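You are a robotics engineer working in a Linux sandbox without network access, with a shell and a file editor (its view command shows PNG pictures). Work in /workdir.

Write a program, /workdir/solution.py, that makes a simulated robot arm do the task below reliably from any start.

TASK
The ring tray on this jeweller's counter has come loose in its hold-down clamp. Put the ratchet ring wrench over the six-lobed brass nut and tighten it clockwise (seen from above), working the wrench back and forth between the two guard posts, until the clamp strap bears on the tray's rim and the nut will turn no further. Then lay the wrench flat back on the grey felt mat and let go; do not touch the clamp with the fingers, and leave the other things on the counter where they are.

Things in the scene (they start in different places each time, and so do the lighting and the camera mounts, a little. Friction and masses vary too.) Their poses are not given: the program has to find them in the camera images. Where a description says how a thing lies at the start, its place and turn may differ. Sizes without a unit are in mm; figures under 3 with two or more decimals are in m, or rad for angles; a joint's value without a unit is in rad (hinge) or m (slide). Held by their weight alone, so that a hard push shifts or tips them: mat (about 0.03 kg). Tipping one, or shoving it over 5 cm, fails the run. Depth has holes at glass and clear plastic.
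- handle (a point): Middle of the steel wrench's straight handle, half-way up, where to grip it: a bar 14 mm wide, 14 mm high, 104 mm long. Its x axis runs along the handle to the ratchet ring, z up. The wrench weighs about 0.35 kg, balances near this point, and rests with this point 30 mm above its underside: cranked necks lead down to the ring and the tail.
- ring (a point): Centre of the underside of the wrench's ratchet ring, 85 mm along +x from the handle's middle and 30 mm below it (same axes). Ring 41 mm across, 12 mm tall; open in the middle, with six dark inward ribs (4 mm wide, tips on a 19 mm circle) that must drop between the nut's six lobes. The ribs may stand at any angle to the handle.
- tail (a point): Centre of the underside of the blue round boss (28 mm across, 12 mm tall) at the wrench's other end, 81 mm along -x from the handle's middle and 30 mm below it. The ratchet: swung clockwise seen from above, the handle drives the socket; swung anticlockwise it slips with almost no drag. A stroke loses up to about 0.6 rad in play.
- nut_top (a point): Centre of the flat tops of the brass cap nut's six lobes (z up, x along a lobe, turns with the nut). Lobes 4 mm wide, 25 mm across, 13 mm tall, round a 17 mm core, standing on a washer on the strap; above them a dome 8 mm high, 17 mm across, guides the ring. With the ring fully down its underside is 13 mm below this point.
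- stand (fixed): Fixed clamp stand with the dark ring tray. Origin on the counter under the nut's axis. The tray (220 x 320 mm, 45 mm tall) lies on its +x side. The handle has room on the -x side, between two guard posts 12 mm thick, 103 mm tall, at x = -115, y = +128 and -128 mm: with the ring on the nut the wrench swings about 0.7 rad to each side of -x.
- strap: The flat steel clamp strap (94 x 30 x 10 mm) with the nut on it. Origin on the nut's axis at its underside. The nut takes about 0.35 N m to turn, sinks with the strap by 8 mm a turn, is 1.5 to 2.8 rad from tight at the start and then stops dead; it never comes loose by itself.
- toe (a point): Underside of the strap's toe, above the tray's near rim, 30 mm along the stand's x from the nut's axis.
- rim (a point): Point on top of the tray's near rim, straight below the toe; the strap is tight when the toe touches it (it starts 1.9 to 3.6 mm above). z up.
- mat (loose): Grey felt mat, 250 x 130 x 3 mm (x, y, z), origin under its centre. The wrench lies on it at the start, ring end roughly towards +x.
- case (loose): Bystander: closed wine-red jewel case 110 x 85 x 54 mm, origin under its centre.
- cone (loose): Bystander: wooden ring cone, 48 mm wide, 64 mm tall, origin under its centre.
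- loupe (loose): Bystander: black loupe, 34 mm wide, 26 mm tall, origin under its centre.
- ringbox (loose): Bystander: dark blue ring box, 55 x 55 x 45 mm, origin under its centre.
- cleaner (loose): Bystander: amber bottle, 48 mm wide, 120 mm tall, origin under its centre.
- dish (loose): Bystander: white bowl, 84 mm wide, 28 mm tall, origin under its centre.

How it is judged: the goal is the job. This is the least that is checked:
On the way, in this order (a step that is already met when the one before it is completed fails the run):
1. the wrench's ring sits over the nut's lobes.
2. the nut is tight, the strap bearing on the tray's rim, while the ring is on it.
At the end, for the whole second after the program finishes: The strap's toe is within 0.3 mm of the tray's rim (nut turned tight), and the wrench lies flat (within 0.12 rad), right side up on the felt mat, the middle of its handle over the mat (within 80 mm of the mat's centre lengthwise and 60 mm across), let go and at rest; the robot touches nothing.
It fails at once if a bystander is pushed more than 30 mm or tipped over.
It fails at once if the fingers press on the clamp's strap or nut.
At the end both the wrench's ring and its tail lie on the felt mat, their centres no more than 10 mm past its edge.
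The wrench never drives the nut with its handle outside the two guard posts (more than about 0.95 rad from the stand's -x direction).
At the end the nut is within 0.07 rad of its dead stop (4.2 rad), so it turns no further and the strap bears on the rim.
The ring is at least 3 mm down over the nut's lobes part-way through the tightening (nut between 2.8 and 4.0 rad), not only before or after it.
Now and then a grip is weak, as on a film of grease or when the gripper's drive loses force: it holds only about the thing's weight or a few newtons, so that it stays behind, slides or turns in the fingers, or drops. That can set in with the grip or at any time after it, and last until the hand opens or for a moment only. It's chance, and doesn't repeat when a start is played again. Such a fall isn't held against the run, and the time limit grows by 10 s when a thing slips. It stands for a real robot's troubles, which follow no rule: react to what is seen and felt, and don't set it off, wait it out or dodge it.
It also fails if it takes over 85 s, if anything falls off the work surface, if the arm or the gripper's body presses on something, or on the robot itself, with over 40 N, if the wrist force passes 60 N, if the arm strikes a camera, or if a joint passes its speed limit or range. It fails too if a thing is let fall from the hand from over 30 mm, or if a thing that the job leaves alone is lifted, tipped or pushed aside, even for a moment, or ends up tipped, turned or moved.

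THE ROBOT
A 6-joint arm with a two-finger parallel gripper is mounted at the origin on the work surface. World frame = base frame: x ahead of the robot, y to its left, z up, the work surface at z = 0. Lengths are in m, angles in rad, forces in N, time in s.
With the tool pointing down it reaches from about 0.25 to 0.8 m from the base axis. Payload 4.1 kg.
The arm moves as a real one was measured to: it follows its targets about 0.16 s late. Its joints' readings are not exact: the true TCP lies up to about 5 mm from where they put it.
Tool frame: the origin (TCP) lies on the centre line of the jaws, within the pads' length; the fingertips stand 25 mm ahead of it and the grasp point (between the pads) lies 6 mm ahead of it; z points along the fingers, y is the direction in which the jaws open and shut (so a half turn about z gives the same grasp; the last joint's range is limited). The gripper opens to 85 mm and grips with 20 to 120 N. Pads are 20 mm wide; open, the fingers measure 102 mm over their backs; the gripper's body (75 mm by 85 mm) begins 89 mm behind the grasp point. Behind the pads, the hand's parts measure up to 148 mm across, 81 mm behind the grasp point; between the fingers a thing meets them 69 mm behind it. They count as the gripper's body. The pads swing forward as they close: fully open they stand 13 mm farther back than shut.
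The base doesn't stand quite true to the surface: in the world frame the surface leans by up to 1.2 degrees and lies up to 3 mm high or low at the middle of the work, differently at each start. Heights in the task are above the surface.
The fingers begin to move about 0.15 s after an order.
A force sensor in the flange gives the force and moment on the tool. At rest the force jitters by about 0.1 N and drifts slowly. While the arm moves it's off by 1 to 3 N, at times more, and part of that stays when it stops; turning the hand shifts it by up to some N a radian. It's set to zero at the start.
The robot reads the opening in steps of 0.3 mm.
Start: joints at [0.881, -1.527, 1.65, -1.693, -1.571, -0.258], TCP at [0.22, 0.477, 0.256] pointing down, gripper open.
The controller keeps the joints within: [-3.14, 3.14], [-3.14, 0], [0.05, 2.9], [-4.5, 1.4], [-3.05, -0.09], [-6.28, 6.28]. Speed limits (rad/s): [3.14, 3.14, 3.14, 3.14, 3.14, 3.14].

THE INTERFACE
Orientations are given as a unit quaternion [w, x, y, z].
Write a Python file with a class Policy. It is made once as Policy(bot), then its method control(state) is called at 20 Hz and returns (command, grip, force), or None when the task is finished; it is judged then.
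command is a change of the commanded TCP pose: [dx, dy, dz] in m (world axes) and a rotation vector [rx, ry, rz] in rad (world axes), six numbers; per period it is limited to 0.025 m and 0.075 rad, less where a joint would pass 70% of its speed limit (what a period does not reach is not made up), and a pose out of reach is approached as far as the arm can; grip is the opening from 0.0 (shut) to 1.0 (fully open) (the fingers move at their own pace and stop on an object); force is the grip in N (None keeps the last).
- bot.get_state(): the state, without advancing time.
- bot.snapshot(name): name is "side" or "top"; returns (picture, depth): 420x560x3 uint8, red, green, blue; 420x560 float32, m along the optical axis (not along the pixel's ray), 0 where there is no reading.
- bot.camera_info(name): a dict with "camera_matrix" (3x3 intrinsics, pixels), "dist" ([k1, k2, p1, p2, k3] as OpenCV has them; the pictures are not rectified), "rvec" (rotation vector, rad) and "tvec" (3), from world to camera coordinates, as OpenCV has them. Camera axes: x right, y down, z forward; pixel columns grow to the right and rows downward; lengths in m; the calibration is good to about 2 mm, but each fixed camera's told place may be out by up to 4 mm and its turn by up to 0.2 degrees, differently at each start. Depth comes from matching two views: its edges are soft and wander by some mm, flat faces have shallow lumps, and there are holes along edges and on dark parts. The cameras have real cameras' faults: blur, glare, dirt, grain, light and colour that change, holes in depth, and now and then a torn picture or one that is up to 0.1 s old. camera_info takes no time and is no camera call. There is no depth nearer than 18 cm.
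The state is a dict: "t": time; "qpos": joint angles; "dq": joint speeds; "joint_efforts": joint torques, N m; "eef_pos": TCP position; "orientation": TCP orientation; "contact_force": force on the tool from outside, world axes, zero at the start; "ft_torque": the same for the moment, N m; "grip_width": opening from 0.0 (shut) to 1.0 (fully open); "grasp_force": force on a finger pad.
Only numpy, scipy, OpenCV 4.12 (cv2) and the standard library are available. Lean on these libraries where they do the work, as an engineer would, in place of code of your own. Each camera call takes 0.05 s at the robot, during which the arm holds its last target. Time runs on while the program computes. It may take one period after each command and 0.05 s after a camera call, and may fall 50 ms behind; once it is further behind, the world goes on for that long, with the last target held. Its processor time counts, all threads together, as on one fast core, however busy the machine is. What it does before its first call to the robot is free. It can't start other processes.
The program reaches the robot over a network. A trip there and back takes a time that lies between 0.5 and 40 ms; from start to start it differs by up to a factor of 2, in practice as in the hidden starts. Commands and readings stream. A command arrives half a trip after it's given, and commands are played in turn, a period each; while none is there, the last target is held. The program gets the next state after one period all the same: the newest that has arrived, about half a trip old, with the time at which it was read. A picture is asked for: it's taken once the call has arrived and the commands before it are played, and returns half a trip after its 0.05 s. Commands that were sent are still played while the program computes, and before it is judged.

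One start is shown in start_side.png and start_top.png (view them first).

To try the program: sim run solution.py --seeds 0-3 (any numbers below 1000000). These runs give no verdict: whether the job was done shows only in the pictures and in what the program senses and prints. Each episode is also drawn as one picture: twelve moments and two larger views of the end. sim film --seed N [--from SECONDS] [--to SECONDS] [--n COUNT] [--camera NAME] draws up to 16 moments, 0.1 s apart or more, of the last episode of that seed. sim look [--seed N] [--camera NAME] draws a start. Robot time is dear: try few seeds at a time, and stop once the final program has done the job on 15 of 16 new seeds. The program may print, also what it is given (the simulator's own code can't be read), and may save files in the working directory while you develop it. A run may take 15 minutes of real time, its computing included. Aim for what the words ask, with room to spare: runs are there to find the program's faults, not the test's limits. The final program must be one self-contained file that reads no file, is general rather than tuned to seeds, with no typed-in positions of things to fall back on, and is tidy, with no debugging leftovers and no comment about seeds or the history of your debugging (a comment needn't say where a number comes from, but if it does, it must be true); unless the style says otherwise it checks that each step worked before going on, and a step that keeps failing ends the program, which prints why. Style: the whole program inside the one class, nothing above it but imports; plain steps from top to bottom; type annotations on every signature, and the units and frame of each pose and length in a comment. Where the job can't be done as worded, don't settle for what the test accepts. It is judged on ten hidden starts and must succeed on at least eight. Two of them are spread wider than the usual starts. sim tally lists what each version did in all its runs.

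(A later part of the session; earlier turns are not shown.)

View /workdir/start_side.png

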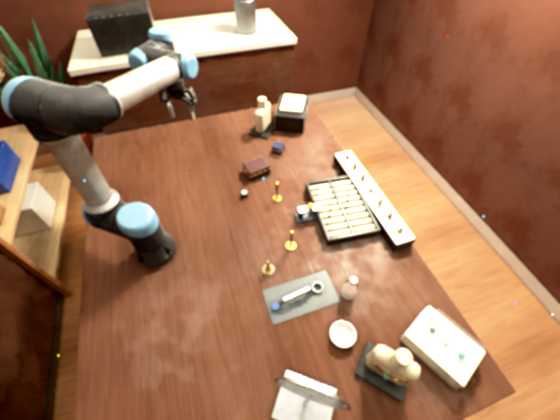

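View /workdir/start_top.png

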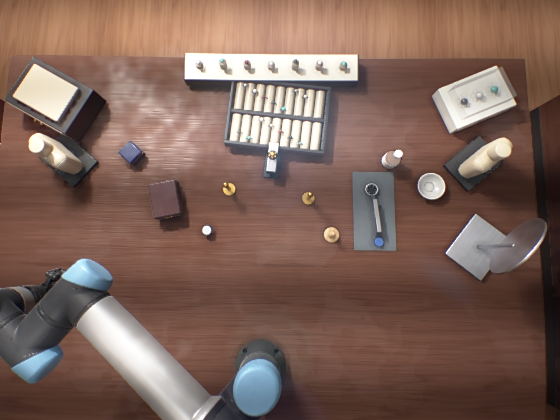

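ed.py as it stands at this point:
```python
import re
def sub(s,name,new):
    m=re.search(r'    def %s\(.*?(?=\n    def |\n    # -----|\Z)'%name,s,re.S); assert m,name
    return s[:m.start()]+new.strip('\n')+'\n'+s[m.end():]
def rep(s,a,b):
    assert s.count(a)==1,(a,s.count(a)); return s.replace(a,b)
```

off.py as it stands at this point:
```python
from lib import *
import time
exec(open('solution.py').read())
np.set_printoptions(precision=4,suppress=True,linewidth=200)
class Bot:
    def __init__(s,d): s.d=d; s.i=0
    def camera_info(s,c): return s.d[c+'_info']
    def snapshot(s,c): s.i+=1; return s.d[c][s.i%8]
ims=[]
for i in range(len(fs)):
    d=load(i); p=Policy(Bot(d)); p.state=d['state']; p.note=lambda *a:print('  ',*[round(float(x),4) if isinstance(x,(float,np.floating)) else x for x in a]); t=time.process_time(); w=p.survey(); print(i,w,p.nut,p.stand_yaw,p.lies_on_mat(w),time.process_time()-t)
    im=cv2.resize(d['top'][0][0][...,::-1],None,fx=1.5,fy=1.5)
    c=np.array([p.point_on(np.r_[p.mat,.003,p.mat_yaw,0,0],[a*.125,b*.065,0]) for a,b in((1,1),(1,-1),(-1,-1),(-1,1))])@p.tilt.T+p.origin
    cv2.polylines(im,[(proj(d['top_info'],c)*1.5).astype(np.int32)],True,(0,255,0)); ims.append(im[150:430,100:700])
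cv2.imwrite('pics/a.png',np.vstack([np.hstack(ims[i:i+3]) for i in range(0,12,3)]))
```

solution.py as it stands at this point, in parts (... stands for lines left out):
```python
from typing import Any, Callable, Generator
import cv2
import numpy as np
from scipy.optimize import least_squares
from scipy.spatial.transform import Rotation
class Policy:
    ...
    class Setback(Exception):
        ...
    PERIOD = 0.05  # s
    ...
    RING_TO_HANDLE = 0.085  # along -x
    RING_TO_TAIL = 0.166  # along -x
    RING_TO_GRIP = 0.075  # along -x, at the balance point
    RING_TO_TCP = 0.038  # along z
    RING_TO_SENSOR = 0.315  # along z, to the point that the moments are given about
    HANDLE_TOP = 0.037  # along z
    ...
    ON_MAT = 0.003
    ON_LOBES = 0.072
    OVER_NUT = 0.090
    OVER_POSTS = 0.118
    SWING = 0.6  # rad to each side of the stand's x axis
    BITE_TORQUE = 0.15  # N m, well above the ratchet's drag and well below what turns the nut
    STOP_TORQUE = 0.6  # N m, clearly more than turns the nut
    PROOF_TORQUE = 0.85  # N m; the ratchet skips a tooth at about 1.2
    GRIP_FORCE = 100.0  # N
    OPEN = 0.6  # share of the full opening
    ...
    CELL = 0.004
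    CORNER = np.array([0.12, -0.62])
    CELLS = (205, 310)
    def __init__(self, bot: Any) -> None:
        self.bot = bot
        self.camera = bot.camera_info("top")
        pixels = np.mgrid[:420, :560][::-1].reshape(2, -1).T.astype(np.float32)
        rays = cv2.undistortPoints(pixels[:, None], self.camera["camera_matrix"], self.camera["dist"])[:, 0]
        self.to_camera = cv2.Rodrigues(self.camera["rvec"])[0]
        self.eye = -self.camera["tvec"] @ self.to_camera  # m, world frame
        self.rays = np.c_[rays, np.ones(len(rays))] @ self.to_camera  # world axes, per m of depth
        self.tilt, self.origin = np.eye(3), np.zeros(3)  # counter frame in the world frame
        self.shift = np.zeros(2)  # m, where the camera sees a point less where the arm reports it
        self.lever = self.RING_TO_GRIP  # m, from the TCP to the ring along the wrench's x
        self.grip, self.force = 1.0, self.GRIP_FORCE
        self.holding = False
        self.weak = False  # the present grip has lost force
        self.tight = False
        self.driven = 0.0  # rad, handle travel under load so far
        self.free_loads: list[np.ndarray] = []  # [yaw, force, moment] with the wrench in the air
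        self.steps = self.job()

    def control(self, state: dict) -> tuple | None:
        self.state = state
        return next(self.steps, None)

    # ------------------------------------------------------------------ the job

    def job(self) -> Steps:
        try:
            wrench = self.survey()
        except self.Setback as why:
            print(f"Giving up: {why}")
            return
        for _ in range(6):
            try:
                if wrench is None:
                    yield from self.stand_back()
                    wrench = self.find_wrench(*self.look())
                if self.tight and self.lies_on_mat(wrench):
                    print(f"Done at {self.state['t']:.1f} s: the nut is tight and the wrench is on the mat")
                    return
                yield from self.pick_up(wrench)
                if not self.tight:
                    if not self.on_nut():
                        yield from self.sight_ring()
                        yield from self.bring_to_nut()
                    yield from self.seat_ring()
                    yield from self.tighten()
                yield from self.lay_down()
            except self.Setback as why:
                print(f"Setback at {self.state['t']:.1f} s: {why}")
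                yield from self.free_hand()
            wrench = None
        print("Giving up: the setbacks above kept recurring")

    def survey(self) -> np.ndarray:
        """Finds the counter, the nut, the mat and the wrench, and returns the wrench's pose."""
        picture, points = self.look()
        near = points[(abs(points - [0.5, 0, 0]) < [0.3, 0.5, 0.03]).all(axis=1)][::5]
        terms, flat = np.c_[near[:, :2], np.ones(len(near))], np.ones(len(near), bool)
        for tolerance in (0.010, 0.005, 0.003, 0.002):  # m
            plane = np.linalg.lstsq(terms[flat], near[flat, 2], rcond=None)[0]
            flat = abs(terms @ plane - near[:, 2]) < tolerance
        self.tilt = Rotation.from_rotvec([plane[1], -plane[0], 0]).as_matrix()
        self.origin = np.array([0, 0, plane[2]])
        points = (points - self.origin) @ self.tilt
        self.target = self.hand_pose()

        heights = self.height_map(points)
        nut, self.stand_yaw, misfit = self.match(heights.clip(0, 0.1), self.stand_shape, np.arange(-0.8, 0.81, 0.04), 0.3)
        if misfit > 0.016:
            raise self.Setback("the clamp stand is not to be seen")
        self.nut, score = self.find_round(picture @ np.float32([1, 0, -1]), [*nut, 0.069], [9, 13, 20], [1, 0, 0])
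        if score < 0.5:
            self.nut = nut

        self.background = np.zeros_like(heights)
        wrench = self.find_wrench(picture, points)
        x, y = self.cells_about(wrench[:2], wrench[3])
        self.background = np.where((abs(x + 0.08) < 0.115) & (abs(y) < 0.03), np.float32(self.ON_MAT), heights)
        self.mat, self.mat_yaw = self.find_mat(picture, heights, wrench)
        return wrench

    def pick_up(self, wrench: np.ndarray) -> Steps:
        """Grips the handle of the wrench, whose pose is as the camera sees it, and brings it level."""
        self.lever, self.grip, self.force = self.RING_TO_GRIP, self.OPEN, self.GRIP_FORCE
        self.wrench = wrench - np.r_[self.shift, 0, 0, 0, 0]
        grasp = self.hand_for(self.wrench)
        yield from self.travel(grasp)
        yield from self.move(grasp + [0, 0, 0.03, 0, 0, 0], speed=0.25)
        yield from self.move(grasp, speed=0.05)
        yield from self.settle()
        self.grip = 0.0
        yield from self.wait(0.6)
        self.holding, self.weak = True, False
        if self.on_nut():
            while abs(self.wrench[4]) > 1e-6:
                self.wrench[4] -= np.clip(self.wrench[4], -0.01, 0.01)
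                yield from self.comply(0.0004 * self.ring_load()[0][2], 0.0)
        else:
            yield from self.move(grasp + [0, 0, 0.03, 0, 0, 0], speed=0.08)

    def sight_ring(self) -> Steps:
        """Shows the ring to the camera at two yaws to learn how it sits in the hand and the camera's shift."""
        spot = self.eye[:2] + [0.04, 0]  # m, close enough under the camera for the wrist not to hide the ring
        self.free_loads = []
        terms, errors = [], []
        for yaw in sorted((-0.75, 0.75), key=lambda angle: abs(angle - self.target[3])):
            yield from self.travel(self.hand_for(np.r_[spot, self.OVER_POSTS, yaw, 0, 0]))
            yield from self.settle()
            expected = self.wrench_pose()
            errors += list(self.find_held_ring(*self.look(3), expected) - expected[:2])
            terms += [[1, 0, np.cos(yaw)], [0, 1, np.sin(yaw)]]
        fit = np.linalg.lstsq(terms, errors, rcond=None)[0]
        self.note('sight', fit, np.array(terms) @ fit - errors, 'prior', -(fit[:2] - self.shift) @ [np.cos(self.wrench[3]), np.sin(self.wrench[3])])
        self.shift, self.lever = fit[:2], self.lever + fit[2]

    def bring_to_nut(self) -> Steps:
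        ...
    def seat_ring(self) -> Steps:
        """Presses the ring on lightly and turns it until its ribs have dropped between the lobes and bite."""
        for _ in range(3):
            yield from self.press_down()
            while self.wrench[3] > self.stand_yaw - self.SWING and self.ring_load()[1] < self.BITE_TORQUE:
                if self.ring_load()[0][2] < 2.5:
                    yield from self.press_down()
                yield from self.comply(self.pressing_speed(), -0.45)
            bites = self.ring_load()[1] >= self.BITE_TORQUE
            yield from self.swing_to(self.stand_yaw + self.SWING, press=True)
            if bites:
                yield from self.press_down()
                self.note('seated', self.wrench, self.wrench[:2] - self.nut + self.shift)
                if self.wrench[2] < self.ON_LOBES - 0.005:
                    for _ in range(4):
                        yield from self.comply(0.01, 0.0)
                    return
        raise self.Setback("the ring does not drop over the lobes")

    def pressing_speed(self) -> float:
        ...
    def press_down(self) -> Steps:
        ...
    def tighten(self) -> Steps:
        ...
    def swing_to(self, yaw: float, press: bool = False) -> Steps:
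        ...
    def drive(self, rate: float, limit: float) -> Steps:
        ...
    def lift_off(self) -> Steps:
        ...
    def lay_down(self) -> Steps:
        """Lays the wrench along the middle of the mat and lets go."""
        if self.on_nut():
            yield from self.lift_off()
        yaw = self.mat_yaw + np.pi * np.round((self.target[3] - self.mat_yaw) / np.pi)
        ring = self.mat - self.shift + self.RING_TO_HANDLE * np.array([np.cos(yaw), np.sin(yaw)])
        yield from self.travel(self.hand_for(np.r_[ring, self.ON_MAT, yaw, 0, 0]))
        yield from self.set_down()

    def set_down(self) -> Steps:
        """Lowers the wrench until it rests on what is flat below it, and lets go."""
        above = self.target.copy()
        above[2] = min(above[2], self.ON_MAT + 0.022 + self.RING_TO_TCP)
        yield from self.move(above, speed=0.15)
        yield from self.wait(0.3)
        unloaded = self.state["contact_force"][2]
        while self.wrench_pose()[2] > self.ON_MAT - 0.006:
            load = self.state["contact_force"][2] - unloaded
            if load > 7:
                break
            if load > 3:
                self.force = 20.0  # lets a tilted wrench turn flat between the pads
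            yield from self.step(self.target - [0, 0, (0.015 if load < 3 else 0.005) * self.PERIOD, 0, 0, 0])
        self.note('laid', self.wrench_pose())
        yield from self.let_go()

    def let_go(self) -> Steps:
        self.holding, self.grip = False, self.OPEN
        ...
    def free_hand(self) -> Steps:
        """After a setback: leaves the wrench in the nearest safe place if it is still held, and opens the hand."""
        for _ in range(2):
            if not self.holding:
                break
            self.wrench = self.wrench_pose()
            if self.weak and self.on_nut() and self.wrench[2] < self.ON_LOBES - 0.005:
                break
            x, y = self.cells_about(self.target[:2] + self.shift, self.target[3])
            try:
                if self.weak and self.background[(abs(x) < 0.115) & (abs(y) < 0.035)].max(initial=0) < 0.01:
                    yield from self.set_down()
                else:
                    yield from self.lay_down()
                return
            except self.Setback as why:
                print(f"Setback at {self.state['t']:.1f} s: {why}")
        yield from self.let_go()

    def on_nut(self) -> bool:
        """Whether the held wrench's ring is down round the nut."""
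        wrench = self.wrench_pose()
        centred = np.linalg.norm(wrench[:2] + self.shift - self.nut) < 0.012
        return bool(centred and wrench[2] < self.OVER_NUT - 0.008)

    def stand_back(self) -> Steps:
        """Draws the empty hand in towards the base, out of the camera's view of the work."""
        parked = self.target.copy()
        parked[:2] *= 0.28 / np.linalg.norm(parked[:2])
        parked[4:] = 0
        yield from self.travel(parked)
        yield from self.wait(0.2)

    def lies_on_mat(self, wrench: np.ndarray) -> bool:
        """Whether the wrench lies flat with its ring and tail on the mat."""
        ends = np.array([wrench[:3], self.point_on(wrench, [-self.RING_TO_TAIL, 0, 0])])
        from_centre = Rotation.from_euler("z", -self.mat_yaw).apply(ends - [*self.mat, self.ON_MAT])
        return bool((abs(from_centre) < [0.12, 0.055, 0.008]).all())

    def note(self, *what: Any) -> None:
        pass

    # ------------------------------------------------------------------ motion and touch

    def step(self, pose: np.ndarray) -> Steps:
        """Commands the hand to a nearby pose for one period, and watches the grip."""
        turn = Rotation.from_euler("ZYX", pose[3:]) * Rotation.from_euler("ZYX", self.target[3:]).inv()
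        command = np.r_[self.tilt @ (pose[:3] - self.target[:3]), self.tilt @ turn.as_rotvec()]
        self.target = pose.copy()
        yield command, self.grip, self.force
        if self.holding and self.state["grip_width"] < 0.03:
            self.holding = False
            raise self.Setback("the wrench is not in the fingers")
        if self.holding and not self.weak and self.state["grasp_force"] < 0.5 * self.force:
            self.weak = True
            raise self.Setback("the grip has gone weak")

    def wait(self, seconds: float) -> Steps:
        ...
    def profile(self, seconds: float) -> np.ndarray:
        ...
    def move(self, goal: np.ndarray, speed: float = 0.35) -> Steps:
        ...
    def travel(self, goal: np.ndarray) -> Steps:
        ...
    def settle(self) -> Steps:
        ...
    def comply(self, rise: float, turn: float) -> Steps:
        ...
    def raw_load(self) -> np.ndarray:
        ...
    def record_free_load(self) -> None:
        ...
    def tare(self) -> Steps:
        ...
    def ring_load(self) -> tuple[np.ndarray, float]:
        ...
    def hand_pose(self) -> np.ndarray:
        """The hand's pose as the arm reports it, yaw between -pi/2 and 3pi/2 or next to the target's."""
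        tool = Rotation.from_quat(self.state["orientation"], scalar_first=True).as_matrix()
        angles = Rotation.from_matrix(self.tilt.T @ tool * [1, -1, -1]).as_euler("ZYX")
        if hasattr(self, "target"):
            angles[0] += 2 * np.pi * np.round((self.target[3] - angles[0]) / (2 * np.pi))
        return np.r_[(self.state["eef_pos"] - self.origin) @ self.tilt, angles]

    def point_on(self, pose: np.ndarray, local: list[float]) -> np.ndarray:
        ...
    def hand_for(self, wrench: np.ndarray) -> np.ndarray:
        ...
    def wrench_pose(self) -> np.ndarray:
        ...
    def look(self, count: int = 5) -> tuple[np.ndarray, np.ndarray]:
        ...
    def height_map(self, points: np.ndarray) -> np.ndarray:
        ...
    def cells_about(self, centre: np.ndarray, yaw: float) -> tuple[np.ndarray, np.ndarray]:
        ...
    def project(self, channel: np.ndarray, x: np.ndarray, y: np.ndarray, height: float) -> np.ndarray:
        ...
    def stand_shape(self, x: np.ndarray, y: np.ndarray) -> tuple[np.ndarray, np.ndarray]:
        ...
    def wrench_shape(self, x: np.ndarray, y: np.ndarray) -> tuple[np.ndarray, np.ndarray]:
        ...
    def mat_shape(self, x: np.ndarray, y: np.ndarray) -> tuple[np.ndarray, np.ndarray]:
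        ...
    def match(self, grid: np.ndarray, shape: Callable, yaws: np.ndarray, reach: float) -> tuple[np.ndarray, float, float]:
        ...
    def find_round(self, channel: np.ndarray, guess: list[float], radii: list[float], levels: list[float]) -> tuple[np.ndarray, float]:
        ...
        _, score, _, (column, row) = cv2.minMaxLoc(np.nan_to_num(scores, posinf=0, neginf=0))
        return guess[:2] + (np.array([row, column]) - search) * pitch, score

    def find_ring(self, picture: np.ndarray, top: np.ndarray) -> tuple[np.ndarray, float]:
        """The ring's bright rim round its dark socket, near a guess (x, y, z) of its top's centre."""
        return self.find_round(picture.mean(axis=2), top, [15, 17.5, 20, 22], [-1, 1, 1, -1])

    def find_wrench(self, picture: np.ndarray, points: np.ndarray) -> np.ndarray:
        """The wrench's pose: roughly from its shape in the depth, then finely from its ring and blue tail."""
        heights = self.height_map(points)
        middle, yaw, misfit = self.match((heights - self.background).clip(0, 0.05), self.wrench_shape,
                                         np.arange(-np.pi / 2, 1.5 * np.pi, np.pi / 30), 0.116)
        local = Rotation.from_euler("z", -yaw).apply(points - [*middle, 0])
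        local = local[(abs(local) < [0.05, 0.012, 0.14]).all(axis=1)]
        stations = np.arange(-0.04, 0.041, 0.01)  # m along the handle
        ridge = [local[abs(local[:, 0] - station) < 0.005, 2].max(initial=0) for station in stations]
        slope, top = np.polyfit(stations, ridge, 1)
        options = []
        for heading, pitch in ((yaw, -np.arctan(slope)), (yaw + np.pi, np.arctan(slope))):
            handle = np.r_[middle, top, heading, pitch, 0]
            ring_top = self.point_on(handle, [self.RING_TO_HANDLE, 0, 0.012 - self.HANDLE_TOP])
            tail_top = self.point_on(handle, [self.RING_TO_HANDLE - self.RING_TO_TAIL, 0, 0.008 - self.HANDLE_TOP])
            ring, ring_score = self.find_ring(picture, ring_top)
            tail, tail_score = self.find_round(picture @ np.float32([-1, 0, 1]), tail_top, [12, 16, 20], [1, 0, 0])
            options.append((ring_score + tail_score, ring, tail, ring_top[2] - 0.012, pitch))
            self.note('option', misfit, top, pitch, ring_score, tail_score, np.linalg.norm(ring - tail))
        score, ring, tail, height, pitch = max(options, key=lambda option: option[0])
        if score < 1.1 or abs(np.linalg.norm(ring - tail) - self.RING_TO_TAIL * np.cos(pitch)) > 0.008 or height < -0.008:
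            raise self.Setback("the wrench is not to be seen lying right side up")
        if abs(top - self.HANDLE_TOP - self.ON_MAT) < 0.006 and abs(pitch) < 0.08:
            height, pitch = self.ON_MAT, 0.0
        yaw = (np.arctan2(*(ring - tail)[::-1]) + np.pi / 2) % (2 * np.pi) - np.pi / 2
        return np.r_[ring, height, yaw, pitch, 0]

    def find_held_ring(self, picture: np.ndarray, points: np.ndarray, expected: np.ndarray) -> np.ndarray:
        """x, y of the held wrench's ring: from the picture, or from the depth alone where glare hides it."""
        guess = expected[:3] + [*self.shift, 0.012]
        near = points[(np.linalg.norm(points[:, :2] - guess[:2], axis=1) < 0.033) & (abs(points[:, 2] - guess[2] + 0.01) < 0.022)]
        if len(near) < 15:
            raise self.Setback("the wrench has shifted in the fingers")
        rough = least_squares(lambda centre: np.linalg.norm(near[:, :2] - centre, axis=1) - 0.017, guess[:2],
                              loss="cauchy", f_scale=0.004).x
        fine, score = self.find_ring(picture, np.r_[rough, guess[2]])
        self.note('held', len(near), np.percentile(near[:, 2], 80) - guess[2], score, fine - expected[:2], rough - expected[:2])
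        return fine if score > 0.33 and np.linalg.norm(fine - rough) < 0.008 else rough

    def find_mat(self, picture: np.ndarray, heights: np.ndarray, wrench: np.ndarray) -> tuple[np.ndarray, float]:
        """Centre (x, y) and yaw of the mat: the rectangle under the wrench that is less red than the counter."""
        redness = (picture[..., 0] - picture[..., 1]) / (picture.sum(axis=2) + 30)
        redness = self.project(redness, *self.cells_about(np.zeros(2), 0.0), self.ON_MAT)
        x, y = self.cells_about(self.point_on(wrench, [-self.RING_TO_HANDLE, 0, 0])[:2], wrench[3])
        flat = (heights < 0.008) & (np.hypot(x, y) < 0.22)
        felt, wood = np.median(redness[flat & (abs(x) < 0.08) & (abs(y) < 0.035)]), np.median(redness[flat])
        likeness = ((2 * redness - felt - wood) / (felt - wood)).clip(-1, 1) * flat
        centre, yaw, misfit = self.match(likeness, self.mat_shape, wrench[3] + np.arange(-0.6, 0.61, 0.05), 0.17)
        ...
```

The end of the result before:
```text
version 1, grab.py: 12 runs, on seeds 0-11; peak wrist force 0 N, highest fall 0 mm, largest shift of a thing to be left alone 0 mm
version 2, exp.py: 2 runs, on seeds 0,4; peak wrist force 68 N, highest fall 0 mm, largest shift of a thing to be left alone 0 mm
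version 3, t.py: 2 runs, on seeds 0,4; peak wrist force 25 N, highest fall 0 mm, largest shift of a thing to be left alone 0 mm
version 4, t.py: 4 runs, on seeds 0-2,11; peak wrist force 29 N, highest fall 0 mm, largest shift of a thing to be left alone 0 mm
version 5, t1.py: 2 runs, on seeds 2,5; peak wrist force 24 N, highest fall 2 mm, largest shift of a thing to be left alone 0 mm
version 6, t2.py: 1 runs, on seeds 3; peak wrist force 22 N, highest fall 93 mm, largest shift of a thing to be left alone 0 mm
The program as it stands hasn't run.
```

```bash
cd /workdir; cat > e1.py <<'E'
from ed import *
s=open('solution.py').read()
s=sub(s,'job','''
    def job(self) -> Steps:
        """Runs the steps in order. After a setback it looks again and goes on from how things then lie."""
        self.find_counter()
        for attempt in range(7):
            try:
                if attempt:
                    yield from self.stand_back()
                picture, points = self.look()
                wrench = self.find_wrench(picture, points)
                if self.mat is None:
                    self.survey(picture, points, wrench)
                if self.tight and self.lies_on_mat(wrench):
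                    print(f"Done at {self.state['t']:.1f} s: the nut is tight and the wrench lies on the mat")
                    return
                yield from self.pick_up(wrench)
                if not self.tight:
                    if not self.on_nut():
                        yield from self.sight_ring()
                        yield from self.bring_to_nut()
                    yield from self.seat_ring()
                    yield from self.tighten()
                yield from self.lay_down()
            except self.Setback as why:
                print(f"Setback at {self.state['t']:.1f} s: {why}")
                yield from self.free_hand()
        print("Giving up: the setbacks above keep recurring")
''')
s=sub(s,'survey','''
    def find_counter(self) -> None:
        """Fits a plane to the counter's surface, which sets the counter frame."""
        points = self.look(2)[1]
        near = points[(abs(points - [0.5, 0, 0]) < [0.3, 0.5, 0.03]).all(axis=1)][::3]
        terms, flat = np.c_[near[:, :2], np.ones(len(near))], np.ones(len(near), bool)
        for tolerance in (0.010, 0.005, 0.003, 0.003):  # m
            plane = np.linalg.lstsq(terms[flat], near[flat, 2], rcond=None)[0]
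            flat = abs(terms @ plane - near[:, 2]) < tolerance
        self.tilt = Rotation.from_rotvec([plane[1], -plane[0], 0]).as_matrix()
        self.origin = np.array([0, 0, plane[2]])
        self.target = self.hand_pose()

    def survey(self, picture: np.ndarray, points: np.ndarray, wrench: np.ndarray) -> None:
        """Finds the nut and the mat, and keeps a height map of everything but the wrench."""
        heights = self.height_map(points)
        rough, self.stand_yaw, misfit = self.match(heights.clip(0, 0.1), self.stand_shape, np.arange(-0.8, 0.81, 0.04), 0.3)
        if misfit > 0.016:
            raise self.Setback("the clamp stand is not to be seen")
        fine, score = self.find_round(picture @ np.float32([1, 0, -1]), np.r_[rough, 0.069], [9, 13, 20], [1, 0, 0])
        self.note('stand', misfit, score, fine, fine - rough, self.stand_yaw)
        self.nut = fine if score > 0.5 else rough
        self.mat = self.find_mat(picture, heights, wrench)
        x, y = self.cells_about(self.point_on(wrench, [-self.RING_TO_HANDLE, 0, 0])[:2], wrench[3])
        self.background = np.where((abs(x) < 0.115) & (abs(y) < 0.03), np.float32(self.ON_MAT), heights)
''')
s=rep(s,"        self.lever, self.grip, self.force = self.RING_TO_GRIP, self.OPEN, self.GRIP_FORCE\n","        self.lever, self.grip = self.choose_lever(wrench), self.OPEN\n")
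s=rep(s,"    def sight_ring(",'''    def choose_lever(self, wrench: np.ndarray) -> float:
        """How far from the ring to grip (m): at the balance point, or as near it as the open fingers have room."""
        for lever in self.RING_TO_GRIP + np.array([0, 0.012, -0.012, 0.024, -0.024, 0.036]):
            tips = self.point_on(wrench, [-lever, 0, self.RING_TO_TCP - 0.025])
            x, y = self.cells_about(tips[:2], wrench[3])
            underside = tips[2] + 2.0 * (abs(y) - 0.036).clip(0)  # m; the hand widens above its fingertips
            if (self.background < underside - 0.002)[(abs(x) < 0.022) & (abs(y) < 0.075)].all():
                return lever
        return self.RING_TO_GRIP

    def sight_ring(''')
s=rep(s,"if self.wrench[2] < self.ON_LOBES - 0.005:\n                    for","if self.wrench[2] < self.ON_LOBES - 0.003:\n                    for")
s=rep(s,"self.wrench[2] < self.ON_LOBES - 0.005:\n                break","self.wrench[2] < self.ON_LOBES + 0.003:\n                break")
s=rep(s,'''        yaw = self.mat_yaw + np.pi * np.round((self.target[3] - self.mat_yaw) / np.pi)
        ring = self.mat - self.shift''','''        yaw = self.mat[2] + np.pi * np.round((self.target[3] - self.mat[2]) / np.pi)
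        ring = self.mat[:2] - self.shift''')
s=sub(s,'set_down','''
    def set_down(self) -> Steps:
        """Lowers the wrench until it rests on the mat or the counter, and lets go."""
        above = self.target.copy()
        above[2] = min(above[2], self.ON_MAT + 0.02 + self.RING_TO_TCP)
        yield from self.move(above, speed=0.15)
        yield from self.wait(0.3)
        unloaded = self.state["contact_force"][2]
        while self.state["contact_force"][2] < unloaded + 5 and self.wrench_pose()[2] > -0.005:
            yield from self.step(self.target - [0, 0, 0.012 * self.PERIOD, 0, 0, 0])
        self.note('laid', self.wrench_pose())
        yield from self.step(self.target + [0, 0, 0.002, 0, 0, 0])
        yield from self.let_go()
''')
s=sub(s,'stand_back','''
    def stand_back(self) -> Steps:
        """Takes the empty hand out of the camera's way: in towards the base, or aside if it is near that already."""
        bearing = np.arctan2(self.target[1], self.target[0])
        if np.linalg.norm(self.target[:2]) < 0.42:
            bearing += 1.0 if bearing < 0.4 else -1.0
        yield from self.travel(np.r_[0.29 * np.cos(bearing), 0.29 * np.sin(bearing), 0, self.target[3], 0, 0])
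        yield from self.wait(0.2)
''')
s=sub(s,'lies_on_mat','''
    def lies_on_mat(self, wrench: np.ndarray) -> bool:
        """Whether the wrench lies flat with its ring and tail on the mat."""
        ends = np.array([wrench[:3], self.point_on(wrench, [-self.RING_TO_TAIL, 0, 0])])
        from_centre = Rotation.from_euler("z", -self.mat[2]).apply(ends - [*self.mat[:2], self.ON_MAT])
        return bool((abs(from_centre) < [0.12, 0.06, 0.008]).all())
''')
s=sub(s,'find_wrench','''
    def find_wrench(self, picture: np.ndarray, points: np.ndarray) -> np.ndarray:
        """The wrench's pose: roughly from its shape in the depth, then finely from its ring and blue tail."""
        relief = (self.height_map(points) - self.background).clip(0, 0.05)
        middle, yaw, misfit = self.match(relief, self.wrench_shape, np.arange(-np.pi, np.pi, np.pi / 30), 0.116)
        top, slope = self.measure_handle(points, middle, yaw)
        handles = [np.r_[middle, top, yaw, -slope, 0], np.r_[middle, top, yaw + np.pi, slope, 0]]
        score, wrench = max((self.refine_wrench(picture, handle) for handle in handles), key=lambda found: found[0])
        self.note('wrench', misfit, top, slope, score, wrench)
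        if score < 1.1 and misfit < 0.007:
            wrench = np.r_[self.point_on(handles[0], [self.RING_TO_HANDLE, 0, -self.HANDLE_TOP]), handles[0][3:]]
        elif score < 1.1:
            raise self.Setback("the wrench is not to be seen")
        if top < self.HANDLE_TOP - 0.008:
            raise self.Setback("the wrench does not lie right side up")
        wrench[3] = (wrench[3] + np.pi / 2) % (2 * np.pi) - np.pi / 2
        if top < self.HANDLE_TOP + self.ON_MAT + 0.006 and abs(slope) < 0.1:
            wrench[2], wrench[4] = self.ON_MAT, 0.0
            if self.mat is not None and not self.lies_on_mat(wrench):
                wrench[2] = 0.0
        return wrench

    def measure_handle(self, points: np.ndarray, middle: np.ndarray, yaw: float) -> tuple[float, float]:
        """Height (m) of the handle's top at its middle (x, y), and the angle at which it rises along the yaw."""
        local = Rotation.from_euler("z", -yaw).apply(points - [*middle, 0])
        local = local[(abs(local) < [0.045, 0.012, 0.14]).all(axis=1)]
        slices = [local[abs(local[:, 0] - x) < 0.003] for x in np.arange(-0.042, 0.043, 0.006)]
        ridge = np.array([part[part[:, 2].argmax()] for part in slices if len(part)])
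        if len(ridge) < 8:
            raise self.Setback("the wrench is not to be seen")
        rise, top = np.polyfit(ridge[:, 0], ridge[:, 2], 1)
        return top, np.arctan(rise)

    def refine_wrench(self, picture: np.ndarray, handle: np.ndarray) -> tuple[float, np.ndarray]:
        """How well ring and tail show (0 to 2) for a rough pose of the handle's top, and the pose that they give."""
        ring = self.point_on(handle, [self.RING_TO_HANDLE, 0, 0.012 - self.HANDLE_TOP])
        tail = self.point_on(handle, [self.RING_TO_HANDLE - self.RING_TO_TAIL, 0, 0.008 - self.HANDLE_TOP])
        ring[:2], ring_score = self.find_ring(picture, ring)
        tail[:2], tail_score = self.find_round(picture @ np.float32([-1, 0, 1]), tail, [12, 16, 20], [1, 0, 0])
        angles = [np.arctan2(ring[1] - tail[1], ring[0] - tail[0]), handle[4], 0]
        fits = abs(np.linalg.norm(ring - tail) - self.RING_TO_TAIL) < 0.008 and ring_score > 0.4
        return fits * (ring_score + tail_score), np.r_[self.point_on(np.r_[ring, angles], [0, 0, -0.012]), angles]
''')
s=sub(s,'find_mat','''
    def find_mat(self, picture: np.ndarray, heights: np.ndarray, wrench: np.ndarray) -> np.ndarray:
        """[x, y, yaw] of the mat, the grey rectangle under the wrench; if it does not show, the wrench's own place."""
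        middle = self.point_on(wrench, [-self.RING_TO_HANDLE, 0, 0])[:2]
        redness = (picture[..., 0] - picture[..., 1]) / (picture.sum(axis=2) + 30)
        redness = self.project(redness, *self.cells_about(np.zeros(2), 0.0), self.ON_MAT)
        x, y = self.cells_about(middle, wrench[3])
        flat = (heights < 0.008) & (np.hypot(x, y) < 0.22)
        felt, wood = np.median(redness[flat & (abs(x) < 0.08) & (abs(y) < 0.035)]), np.median(redness[flat])
        likeness = ((felt + wood - 2 * redness) / max(wood - felt, 1e-3)).clip(-1, 1) * flat
        centre, yaw, misfit = self.match(likeness, self.mat_shape, wrench[3] + np.arange(-0.6, 0.61, 0.05), 0.17)
        self.note('mat', centre, yaw, misfit, felt, wood)
        return np.r_[centre, yaw] if misfit < 0.6 else np.r_[middle, wrench[3]]
''')
s=rep(s,"        self.grip, self.force = 1.0, self.GRIP_FORCE\n","""        self.background = np.zeros(self.CELLS, np.float32)  # m, height map without the wrench
        self.nut, self.stand_yaw = np.zeros(2), 0.0  # the nut's axis (x, y) and the stand's yaw
        self.mat: np.ndarray | None = None  # [x, y, yaw] of its centre
        self.target = np.zeros(6)  # the hand's commanded pose
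        self.wrench = np.zeros(6)  # the wrench's commanded pose while it is worked on the nut
        self.offset = np.zeros((3, 6))  # the force sensor's offset per [1, cos yaw, sin yaw]
        self.grip = 1.0
""")
s=rep(s,"yield command, self.grip, self.force","yield command, self.grip, self.GRIP_FORCE")
s=rep(s,"0.5 * self.force","0.5 * self.GRIP_FORCE")
s=rep(s,'''        if hasattr(self, "target"):
    ''','')
s=rep(s,"yaw between -pi/2 and 3pi/2 or next to the target's","its yaw within half a turn of the target's")
open('solution.py','w').write(s)
E
python3 e1.py
sed -i 's/w=p.survey();/p.find_counter(); pic,pts=p.look(); w=p.find_wrench(pic,pts); p.survey(pic,pts,w);/; s/np.r_\[p.mat,.003,p.mat_yaw,0,0\]/np.r_[p.mat[:2],.003,p.mat[2],0,0]/; s/p.lies_on_mat(w),/p.lies_on_mat(w),p.choose_lever(w),/' off.py; python3 off.py | cut -c1-150
cat solution.py dbg.py > t.py; sim run t.py --seeds 20-27 > out.txt; grep -v -E "held|mat \[|drawn" out.txt
```

```text
   wrench 0.0044 0.0388 0.015 1.8161 [ 0.4153 -0.1947  0.0031  2.9269 -0.015   0.    ]
   stand 0.0079 0.948 [0.536  0.0295] [ 0.     -0.0025] -0.16
   mat [ 0.488 -0.224] 3.0269 0.351 -0.0052 0.1079
0 [ 0.4153 -0.1947  0.003   2.9269  0.      0.    ] [0.536  0.0295] -0.15999999999999948 True 0.075 2.27457621
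   wrench 0.0042 0.0409 0.0063 1.8179 [ 0.3972 -0.1916  0.0044  3.0554 -0.0063  0.    ]
   stand 0.0072 0.8998 [0.5725 0.066 ] [ 0.0005 -0.002 ] -0.04
   mat [ 0.488 -0.2  ] 3.1554 0.3387 -0.0073 0.1084
1 [ 0.3972 -0.1916  0.003   3.0554  0.      0.    ] [0.5725 0.066 ] -0.03999999999999937 True 0.075 2.407590966
   wrench 0.0043 0.0404 0.0071 1.8231 [ 0.4174 -0.2353  0.004  -2.8639 -0.0071  0.    ]
   stand 0.0081 0.9444 [0.5205 0.0905] [-0.0035 -0.0015] 0.0
   mat [ 0.488 -0.22 ] 3.2693 0.3357 -0.0215 0.0532
2 [ 0.4174 -0.2353  0.003   3.4193  0.      0.    ] [0.5205 0.0905] 6.661338147750939e-16 True 0.075 2.4055274399999993
   wrench 0.0047 0.04 -0.034 1.8512 [0.3638 0.3742 0.0001 3.0126 0.034  0.    ]
   stand 0.0077 0.9011 [0.525  0.0775] [-0.003   0.0015] 0.2
   mat [0.44 0.4 ] 3.0126 0.3784 -0.0068 0.0758
3 [0.3638 0.3742 0.003  3.0126 0.     0.    ] [0.525  0.0775] 0.20000000000000084 True 0.075 2.667909849000001
   wrench 0.0043 0.0403 -0.0104 1.7632 [0.5338 0.3971 0.0024 0.2189 0.0104 0.    ]
   stand 0.009 0.9285 [ 0.6365 -0.0015] [ 0.0005 -0.0015] -0.2
   mat [0.468 0.372] -0.0811 0.3595 -0.0058 0.107
4 [0.5338 0.3971 0.003  0.2189 0.     0.    ] [ 0.6365 -0.0015] -0.1999999999999995 True 0.075 2.5400788270000003
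   wrench 0.0048 0.0399 -0.0327 1.8371 [ 0.4988 -0.2768  0.0001 -0.0623  0.0327  0.    ]
   stand 0.0079 0.9018 [0.5255 0.082 ] [ 0.0015 -0.002 ] 0.08
   mat [ 0.42  -0.272] 0.1377 0.3431 -0.003 0.0861
5 [ 0.4988 -0.2768  0.003  -0.0623  0.      0.    ] [0.5255 0.082 ] 0.08000000000000074 True 0.075 2.4265661539999996
   wrench 0.0043 0.0397 -0.0275 1.8435 [ 0.5857 -0.3824  0.0004  0.4336  0.0275  0.    ]
   stand 0.0077 0.9147 [0.6155 0.03  ] [-0.0005 -0.002 ] -0.12
   mat [ 0.512 -0.416] 0.0836 0.3753 -0.0044 0.1325
6 [ 0.5857 -0.3824  0.003   0.4336  0.      0.    ] [0.6155 0.03  ] -0.11999999999999944 True 0.075 2.669260770000001
   wrench 0.005 0.0399 0.0119 1.4161 [ 0.5868  0.3156  0.004  -0.3434 -0.0119  0.    ]
   stand 0.0077 0.9378 [ 0.532 -0.041] [ 0.    -0.001] 0.08
   mat [0.524 0.328] -0.0934 0.3807 -0.0259 0.0454
7 [ 0.5868  0.3156  0.003  -0.3434  0.      0.    ] [ 0.532 -0.041] 0.08000000000000074 True 0.075 2.5985135679999978
   wrench 0.0048 0.0393 -0.0052 1.8385 [ 0.5113 -0.264   0.0018  0.0121  0.0052  0.    ]
   stand 0.008 0.9001 [ 0.6335 -0.016 ] [-0.0025  0.    ] 0.04
   mat [ 0.412 -0.268] -0.1379 0.3667 0.0008 0.1268
8 [ 0.5113 -0.264   0.003   0.0121  0.      0.    ] [ 0.6335 -0.016 ] 0.0400000000000007 True 0.075 2.6260991679999997
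   wrench 0.0035 0.0392 0.0081 1.8648 [ 0.5618 -0.2255  0.0029  0.006  -0.0081  0.    ]
   stand 0.0079 0.8941 [0.564 0.07 ] [ 0.    -0.002] 0.04
   mat [ 0.492 -0.24 ] 0.006 0.3355 -0.0066 0.1045
9 [ 0.5618 -0.2255  0.003   0.006   0.      0.    ] [0.564 0.07 ] 0.0400000000000007 True 0.075 2.7255932079999994
   wrench 0.0049 0.0408 -0.0149 1.8105 [ 0.5869  0.2545  0.0026 -0.0302  0.0149  0.    ]
   stand 0.0077 0.9384 [ 0.547 -0.055] [-0.001  0.001] 0.12
   mat [0.524 0.284] -0.0802 0.3695 -0.0072 0.0945
10 [ 0.5869  0.2545  0.003  -0.0302  0.      0.    ] [ 0.547 -0.055] 0.12000000000000077 True 0.075 2.716797648
   wrench 0.0039 0.039 -0.0385 1.6922 [ 0.6135 -0.315  -0.0012 -0.021   0.0385  0.    ]
   stand 0.0076 0.824 [0.484  0.0395] [ 0.     -0.0005] -0.12
   mat [ 0.54  -0.316] 0.129 0.3673 -0.0087 0.0216
11 [ 0.6135 -0.315   0.003  -0.021   0.      0.    ] [0.484  0.0395] -0.11999999999999944 True 0.075 2.7475479309999997
seed 20: ran (42.82 s, 1.27 s of it while the program computed)
  peaks (forces smoothed over 0.04 s; joint_speed as a share of its limit): {'wrist_N': 13.01, 'joint_speed': 0.46}
  printed:
    log /workdir/data/r_58347.pkl
    0.0 wrench 0.0044 0.0397 -0.0036 1.8018 [0.4535 0.387  0.0024 0.3663 0.0036 0.    ]
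    0.0 stand 0.0076 0.9392 [0.5785 0.026 ] [-0.0015  0.002 ] 0.0
    9.7 sight [-0.003  -0.0043  0.0048] [-0.0004  0.      0.0004  0.    ] prior 0.0043
    20.4 seated [0.5816 0.0306 0.0586 0.6    0.     0.    ] [0.0001 0.0003]
    23.0 stroke False 0.725 [0.0012 0.0002]
    26.7 stroke False 1.425 [0.0014 0.0002]
    30.8 stroke True 2.1 [ 0.0013 -0.0001]
    38.2 laid [0.4748 0.3904 0.002  0.1663 0.     0.    ]
    40.7 wrench 0.0054 0.0394 0.0138 1.8094 [ 0.4726  0.3828  0.0036  0.1544 -0.0138  0.    ]
    Done at 40.7 s: the nut is tight and the wrench lies on the mat
seed 21: ran (49.33 s, 1.32 s of it while the program computed)
  peaks (forces smoothed over 0.04 s; joint_speed as a share of its limit): {'wrist_N': 11.48, 'joint_speed': 0.47}
  printed:
    log /workdir/data/r_80415.pkl
    0.0 wrench 0.0042 0.0397 -0.0162 1.8518 [ 0.4669 -0.2757  0.0014  0.0927  0.0162  0.    ]
    0.0 stand 0.0087 0.9418 [ 0.6365 -0.0145] [-0.0035  0.0015] 0.16
    10.9 sight [ 0.0013  0.0037 -0.0005] [-0.0003 -0.      0.0003 -0.    ] prior -0.0016
    21.3 seated [ 0.636  -0.0166  0.0597  0.76    0.      0.    ] [0.0007 0.0015]
    23.9 stroke False 0.775 [0.002  0.0016]
    27.7 stroke False 1.45 [0.0021 0.0015]
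    31.4 stroke False 2.125 [0.0021 0.0015]
    35.2 stroke False 2.825 [0.0021 0.0015]
    37.9 stroke True 2.925 [0.002  0.0012]
    45.0 laid [ 0.4677 -0.276   0.002   0.0427  0.      0.    ]
    47.3 wrench 0.0045 0.0405 -0.026 1.8258 [ 0.468  -0.2715  0.0013  0.0271  0.026   0.    ]
    Done at 47.3 s: the nut is tight and the wrench lies on the mat
seed 22: ran (47.59 s, 2.06 s of it while the program computed)
  peaks (forces smoothed over 0.04 s; joint_speed as a share of its limit): {'wrist_N': 9.05, 'joint_speed': 0.48}
  printed:
    log /workdir/data/r_94101.pkl
    0.0 wrench 0.0043 0.0408 0.0049 1.8537 [ 0.5757  0.3054  0.0042  0.102  -0.0049  0.    ]
    0.0 stand 0.0079 0.9411 [ 0.592  -0.0715] [0.     0.0005] 0.0
    Setback at 5.2 s: the grip has gone weak
    5.7 laid [0.5757 0.3054 0.0049 0.102  0.     0.    ]
    8.2 wrench 0.0048 0.0401 -0.0015 1.8456 [0.5765 0.3004 0.003  0.0924 0.0015 0.    ]
    18.0 sight [-0.0033 -0.0021  0.0025] [-0.0004  0.      0.0004  0.    ] prior 0.0034
    25.8 seated [ 0.5963 -0.0689  0.0588  0.6     0.      0.    ] [0.0011 0.0006]
    28.4 stroke False 0.875 [0.0021 0.0005]
    32.1 stroke False 1.55 [0.0023 0.0004]
    35.5 stroke True 1.85 [0.0022 0.0002]
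    42.9 laid [0.5998 0.2827 0.002  0.102  0.     0.    ]
    45.6 wrench 0.0051 0.0398 0.0042 1.8371 [ 0.5972  0.2774  0.0031  0.0927 -0.0042  0.    ]
    Done at 45.6 s: the nut is tight and the wrench lies on the mat
seed 23: ran (45.92 s, 1.4 s of it while the program computed)
  peaks (forces smoothed over 0.04 s; joint_speed as a share of its limit): {'wrist_N': 16.37, 'joint_speed': 0.5}
  printed:
    log /workdir/data/r_51947.pkl
    0.0 wrench 0.0058 0.0416 0.0095 1.8394 [ 0.5279  0.3569  0.0054  0.0626 -0.0095  0.    ]
    0.0 stand 0.0082 0.9068 [0.6365 0.0165] [-0.0035  0.0005] -0.08
    10.3 sight [-0.0019 -0.0037  0.0005] [-0.0004  0.      0.0004  0.    ] prior 0.0021
    21.0 seated [0.6393 0.0224 0.0595 0.52   0.     0.    ] [0.0009 0.0022]
    23.6 stroke False 0.75 [0.002  0.0022]
    27.4 stroke False 1.45 [0.0021 0.0021]
    31.1 stroke False 2.15 [0.0021 0.002 ]
    33.8 stroke True 2.25 [0.002  0.0018]
    41.3 laid [0.5269 0.3568 0.0014 0.0126 0.     0.    ]
    43.9 wrench 0.005 0.0416 0.011 1.8467 [ 0.5269  0.349   0.0055 -0.003  -0.011   0.    ]
    Done at 43.9 s: the nut is tight and the wrench lies on the mat
seed 24: ran (51.05 s, 1.79 s of it while the program computed)
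  peaks (forces smoothed over 0.04 s; joint_speed as a share of its limit): {'wrist_N': 10.3, 'joint_speed': 0.45}
  printed:
    log /workdir/data/r_720.pkl
    0.0 wrench 0.0044 0.0418 -0.0526 1.8777 [ 0.4948 -0.3597  0.0003 -0.4526  0.0526  0.    ]
    0.0 stand 0.0079 0.9276 [0.4985 0.0505] [-0.0015 -0.0015] 0.0
    Setback at 6.6 s: the grip has gone weak
    7.3 laid [ 0.4948 -0.3597  0.0001 -0.4526  0.     -0.    ]
    9.8 wrench 0.0051 0.0416 -0.0251 1.8463 [ 0.4958 -0.3582  0.0025 -0.4674  0.0251  0.    ]
    19.0 sight [-0.0059  0.005   0.0095] [ 0.0004  0.     -0.0004 -0.    ] prior 0.0075
    29.1 seated [0.5046 0.0466 0.0576 0.6    0.     0.    ] [0.0002 0.0011]
    31.7 stroke False 0.725 [0.0015 0.001 ]
    35.4 stroke False 1.4 [0.0016 0.0009]
    38.8 stroke True 1.7 [0.0015 0.0008]
    46.4 laid [ 0.5264 -0.3497  0.002  -0.1026  0.      0.    ]
    49.0 wrench 0.0052 0.0398 -0.0054 1.8846 [ 0.5193 -0.3439  0.0023 -0.1077  0.0054  0.    ]
    Done at 49.0 s: the nut is tight and the wrench lies on the mat
seed 25: ran (49.19 s, 1.62 s of it while the program computed)
  peaks (forces smoothed over 0.04 s; joint_speed as a share of its limit): {'wrist_N': 16.46, 'joint_speed': 0.47}
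  printed:
    log /workdir/data/r_38004.pkl
    0.0 wrench 0.0041 0.0394 0.0259 1.8671 [ 0.5507 -0.228   0.0046  0.2885 -0.0259  0.    ]
    0.0 stand 0.0078 0.9342 [0.559  0.0465] [-0.001  -0.0015] -0.04
    Setback at 6.3 s: the grip has gone weak
    7.3 laid [ 0.5507 -0.228  -0.0041  0.2885  0.      0.    ]
    9.8 wrench 0.0049 0.0401 0.0224 1.8465 [ 0.5516 -0.2295  0.005   0.2818 -0.0224  0.    ]
    18.6 sight [-0.0051 -0.001   0.0052] [-0.0006 -0.      0.0006  0.    ] prior 0.0052
    27.6 seated [0.5633 0.0482 0.0589 0.56   0.     0.    ] [-0.0008  0.0007]
    30.2 stroke False 0.85 [0.0002 0.0009]
    33.9 stroke False 1.525 [0.0004 0.0009]
    37.3 stroke True 1.85 [0.0004 0.0007]
    44.7 laid [ 0.5658 -0.2475  0.0014  0.0885  0.      0.    ]
    47.2 wrench 0.0056 0.04 -0.0068 1.8622 [ 0.5603 -0.2486  0.0025  0.0772  0.0068  0.    ]
    Done at 47.2 s: the nut is tight and the wrench lies on the mat
seed 26: ran (42.28 s, 1.38 s of it while the program computed)
  peaks (forces smoothed over 0.04 s; joint_speed as a share of its limit): {'wrist_N': 8.82, 'joint_speed': 0.47}
  printed:
    log /workdir/data/r_77396.pkl
    0.0 wrench 0.0047 0.0402 -0.0265 1.8385 [ 0.6205  0.2535  0.001  -0.0602  0.0265  0.    ]
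    0.0 stand 0.0078 0.9312 [ 0.546  -0.0175] [-0.002  -0.0015] 0.08
    10.1 sight [-0.0069 -0.0009  0.0054] [ 0.0002  0.     -0.0002 -0.    ] prior 0.0069
    19.9 seated [ 0.5521 -0.0163  0.0593  0.68    0.      0.    ] [-0.0009  0.0004]
    22.5 stroke False 0.725 [0.0003 0.0002]
    26.3 stroke False 1.425 [0.0005 0.0001]
    30.3 stroke True 2.1 [ 0.0005 -0.0002]
    37.5 laid [ 0.6274  0.2595  0.002  -0.1102  0.      0.    ]
    40.2 wrench 0.0046 0.0398 -0.0371 1.8103 [ 0.6216  0.2568 -0.0003 -0.1134  0.0371  0.    ]
    Done at 40.2 s: the nut is tight and the wrench lies on the mat
seed 27: ran (45.46 s, 1.27 s of it while the program computed)
  peaks (forces smoothed over 0.04 s; joint_speed as a share of its limit): {'wrist_N': 20.02, 'joint_speed': 0.48}
  printed:
    log /workdir/data/r_3199.pkl
    0.0 wrench 0.0047 0.0397 0.0143 1.8561 [ 0.4567 -0.2807  0.0039  0.2212 -0.0143  0.    ]
    0.0 stand 0.0077 0.928 [0.6285 0.0365] [0.0005 0.0005] -0.04
    10.9 sight [ 0.0017 -0.0037 -0.0006] [-0.0005  0.      0.0005  0.    ] prior -0.0009
    20.2 seated [0.6265 0.0416 0.061  0.56   0.     0.    ] [-0.0002  0.0014]
    22.8 stroke False 0.65 [0.0009 0.0015]
    26.6 stroke False 1.325 [0.0011 0.0014]
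    30.3 stroke False 2.0 [0.0011 0.0014]
    33.7 stroke True 2.325 [0.001  0.0012]
    41.1 laid [ 0.4506 -0.302   0.0014  0.1212  0.      0.    ]
    43.5 wrench 0.0058 0.0396 -0.0192 1.8386 [ 0.4518 -0.3062  0.001   0.1074  0.0192  0.    ]
    Done at 43.5 s: the nut is tight and the wrench lies on the mat
8 run
```

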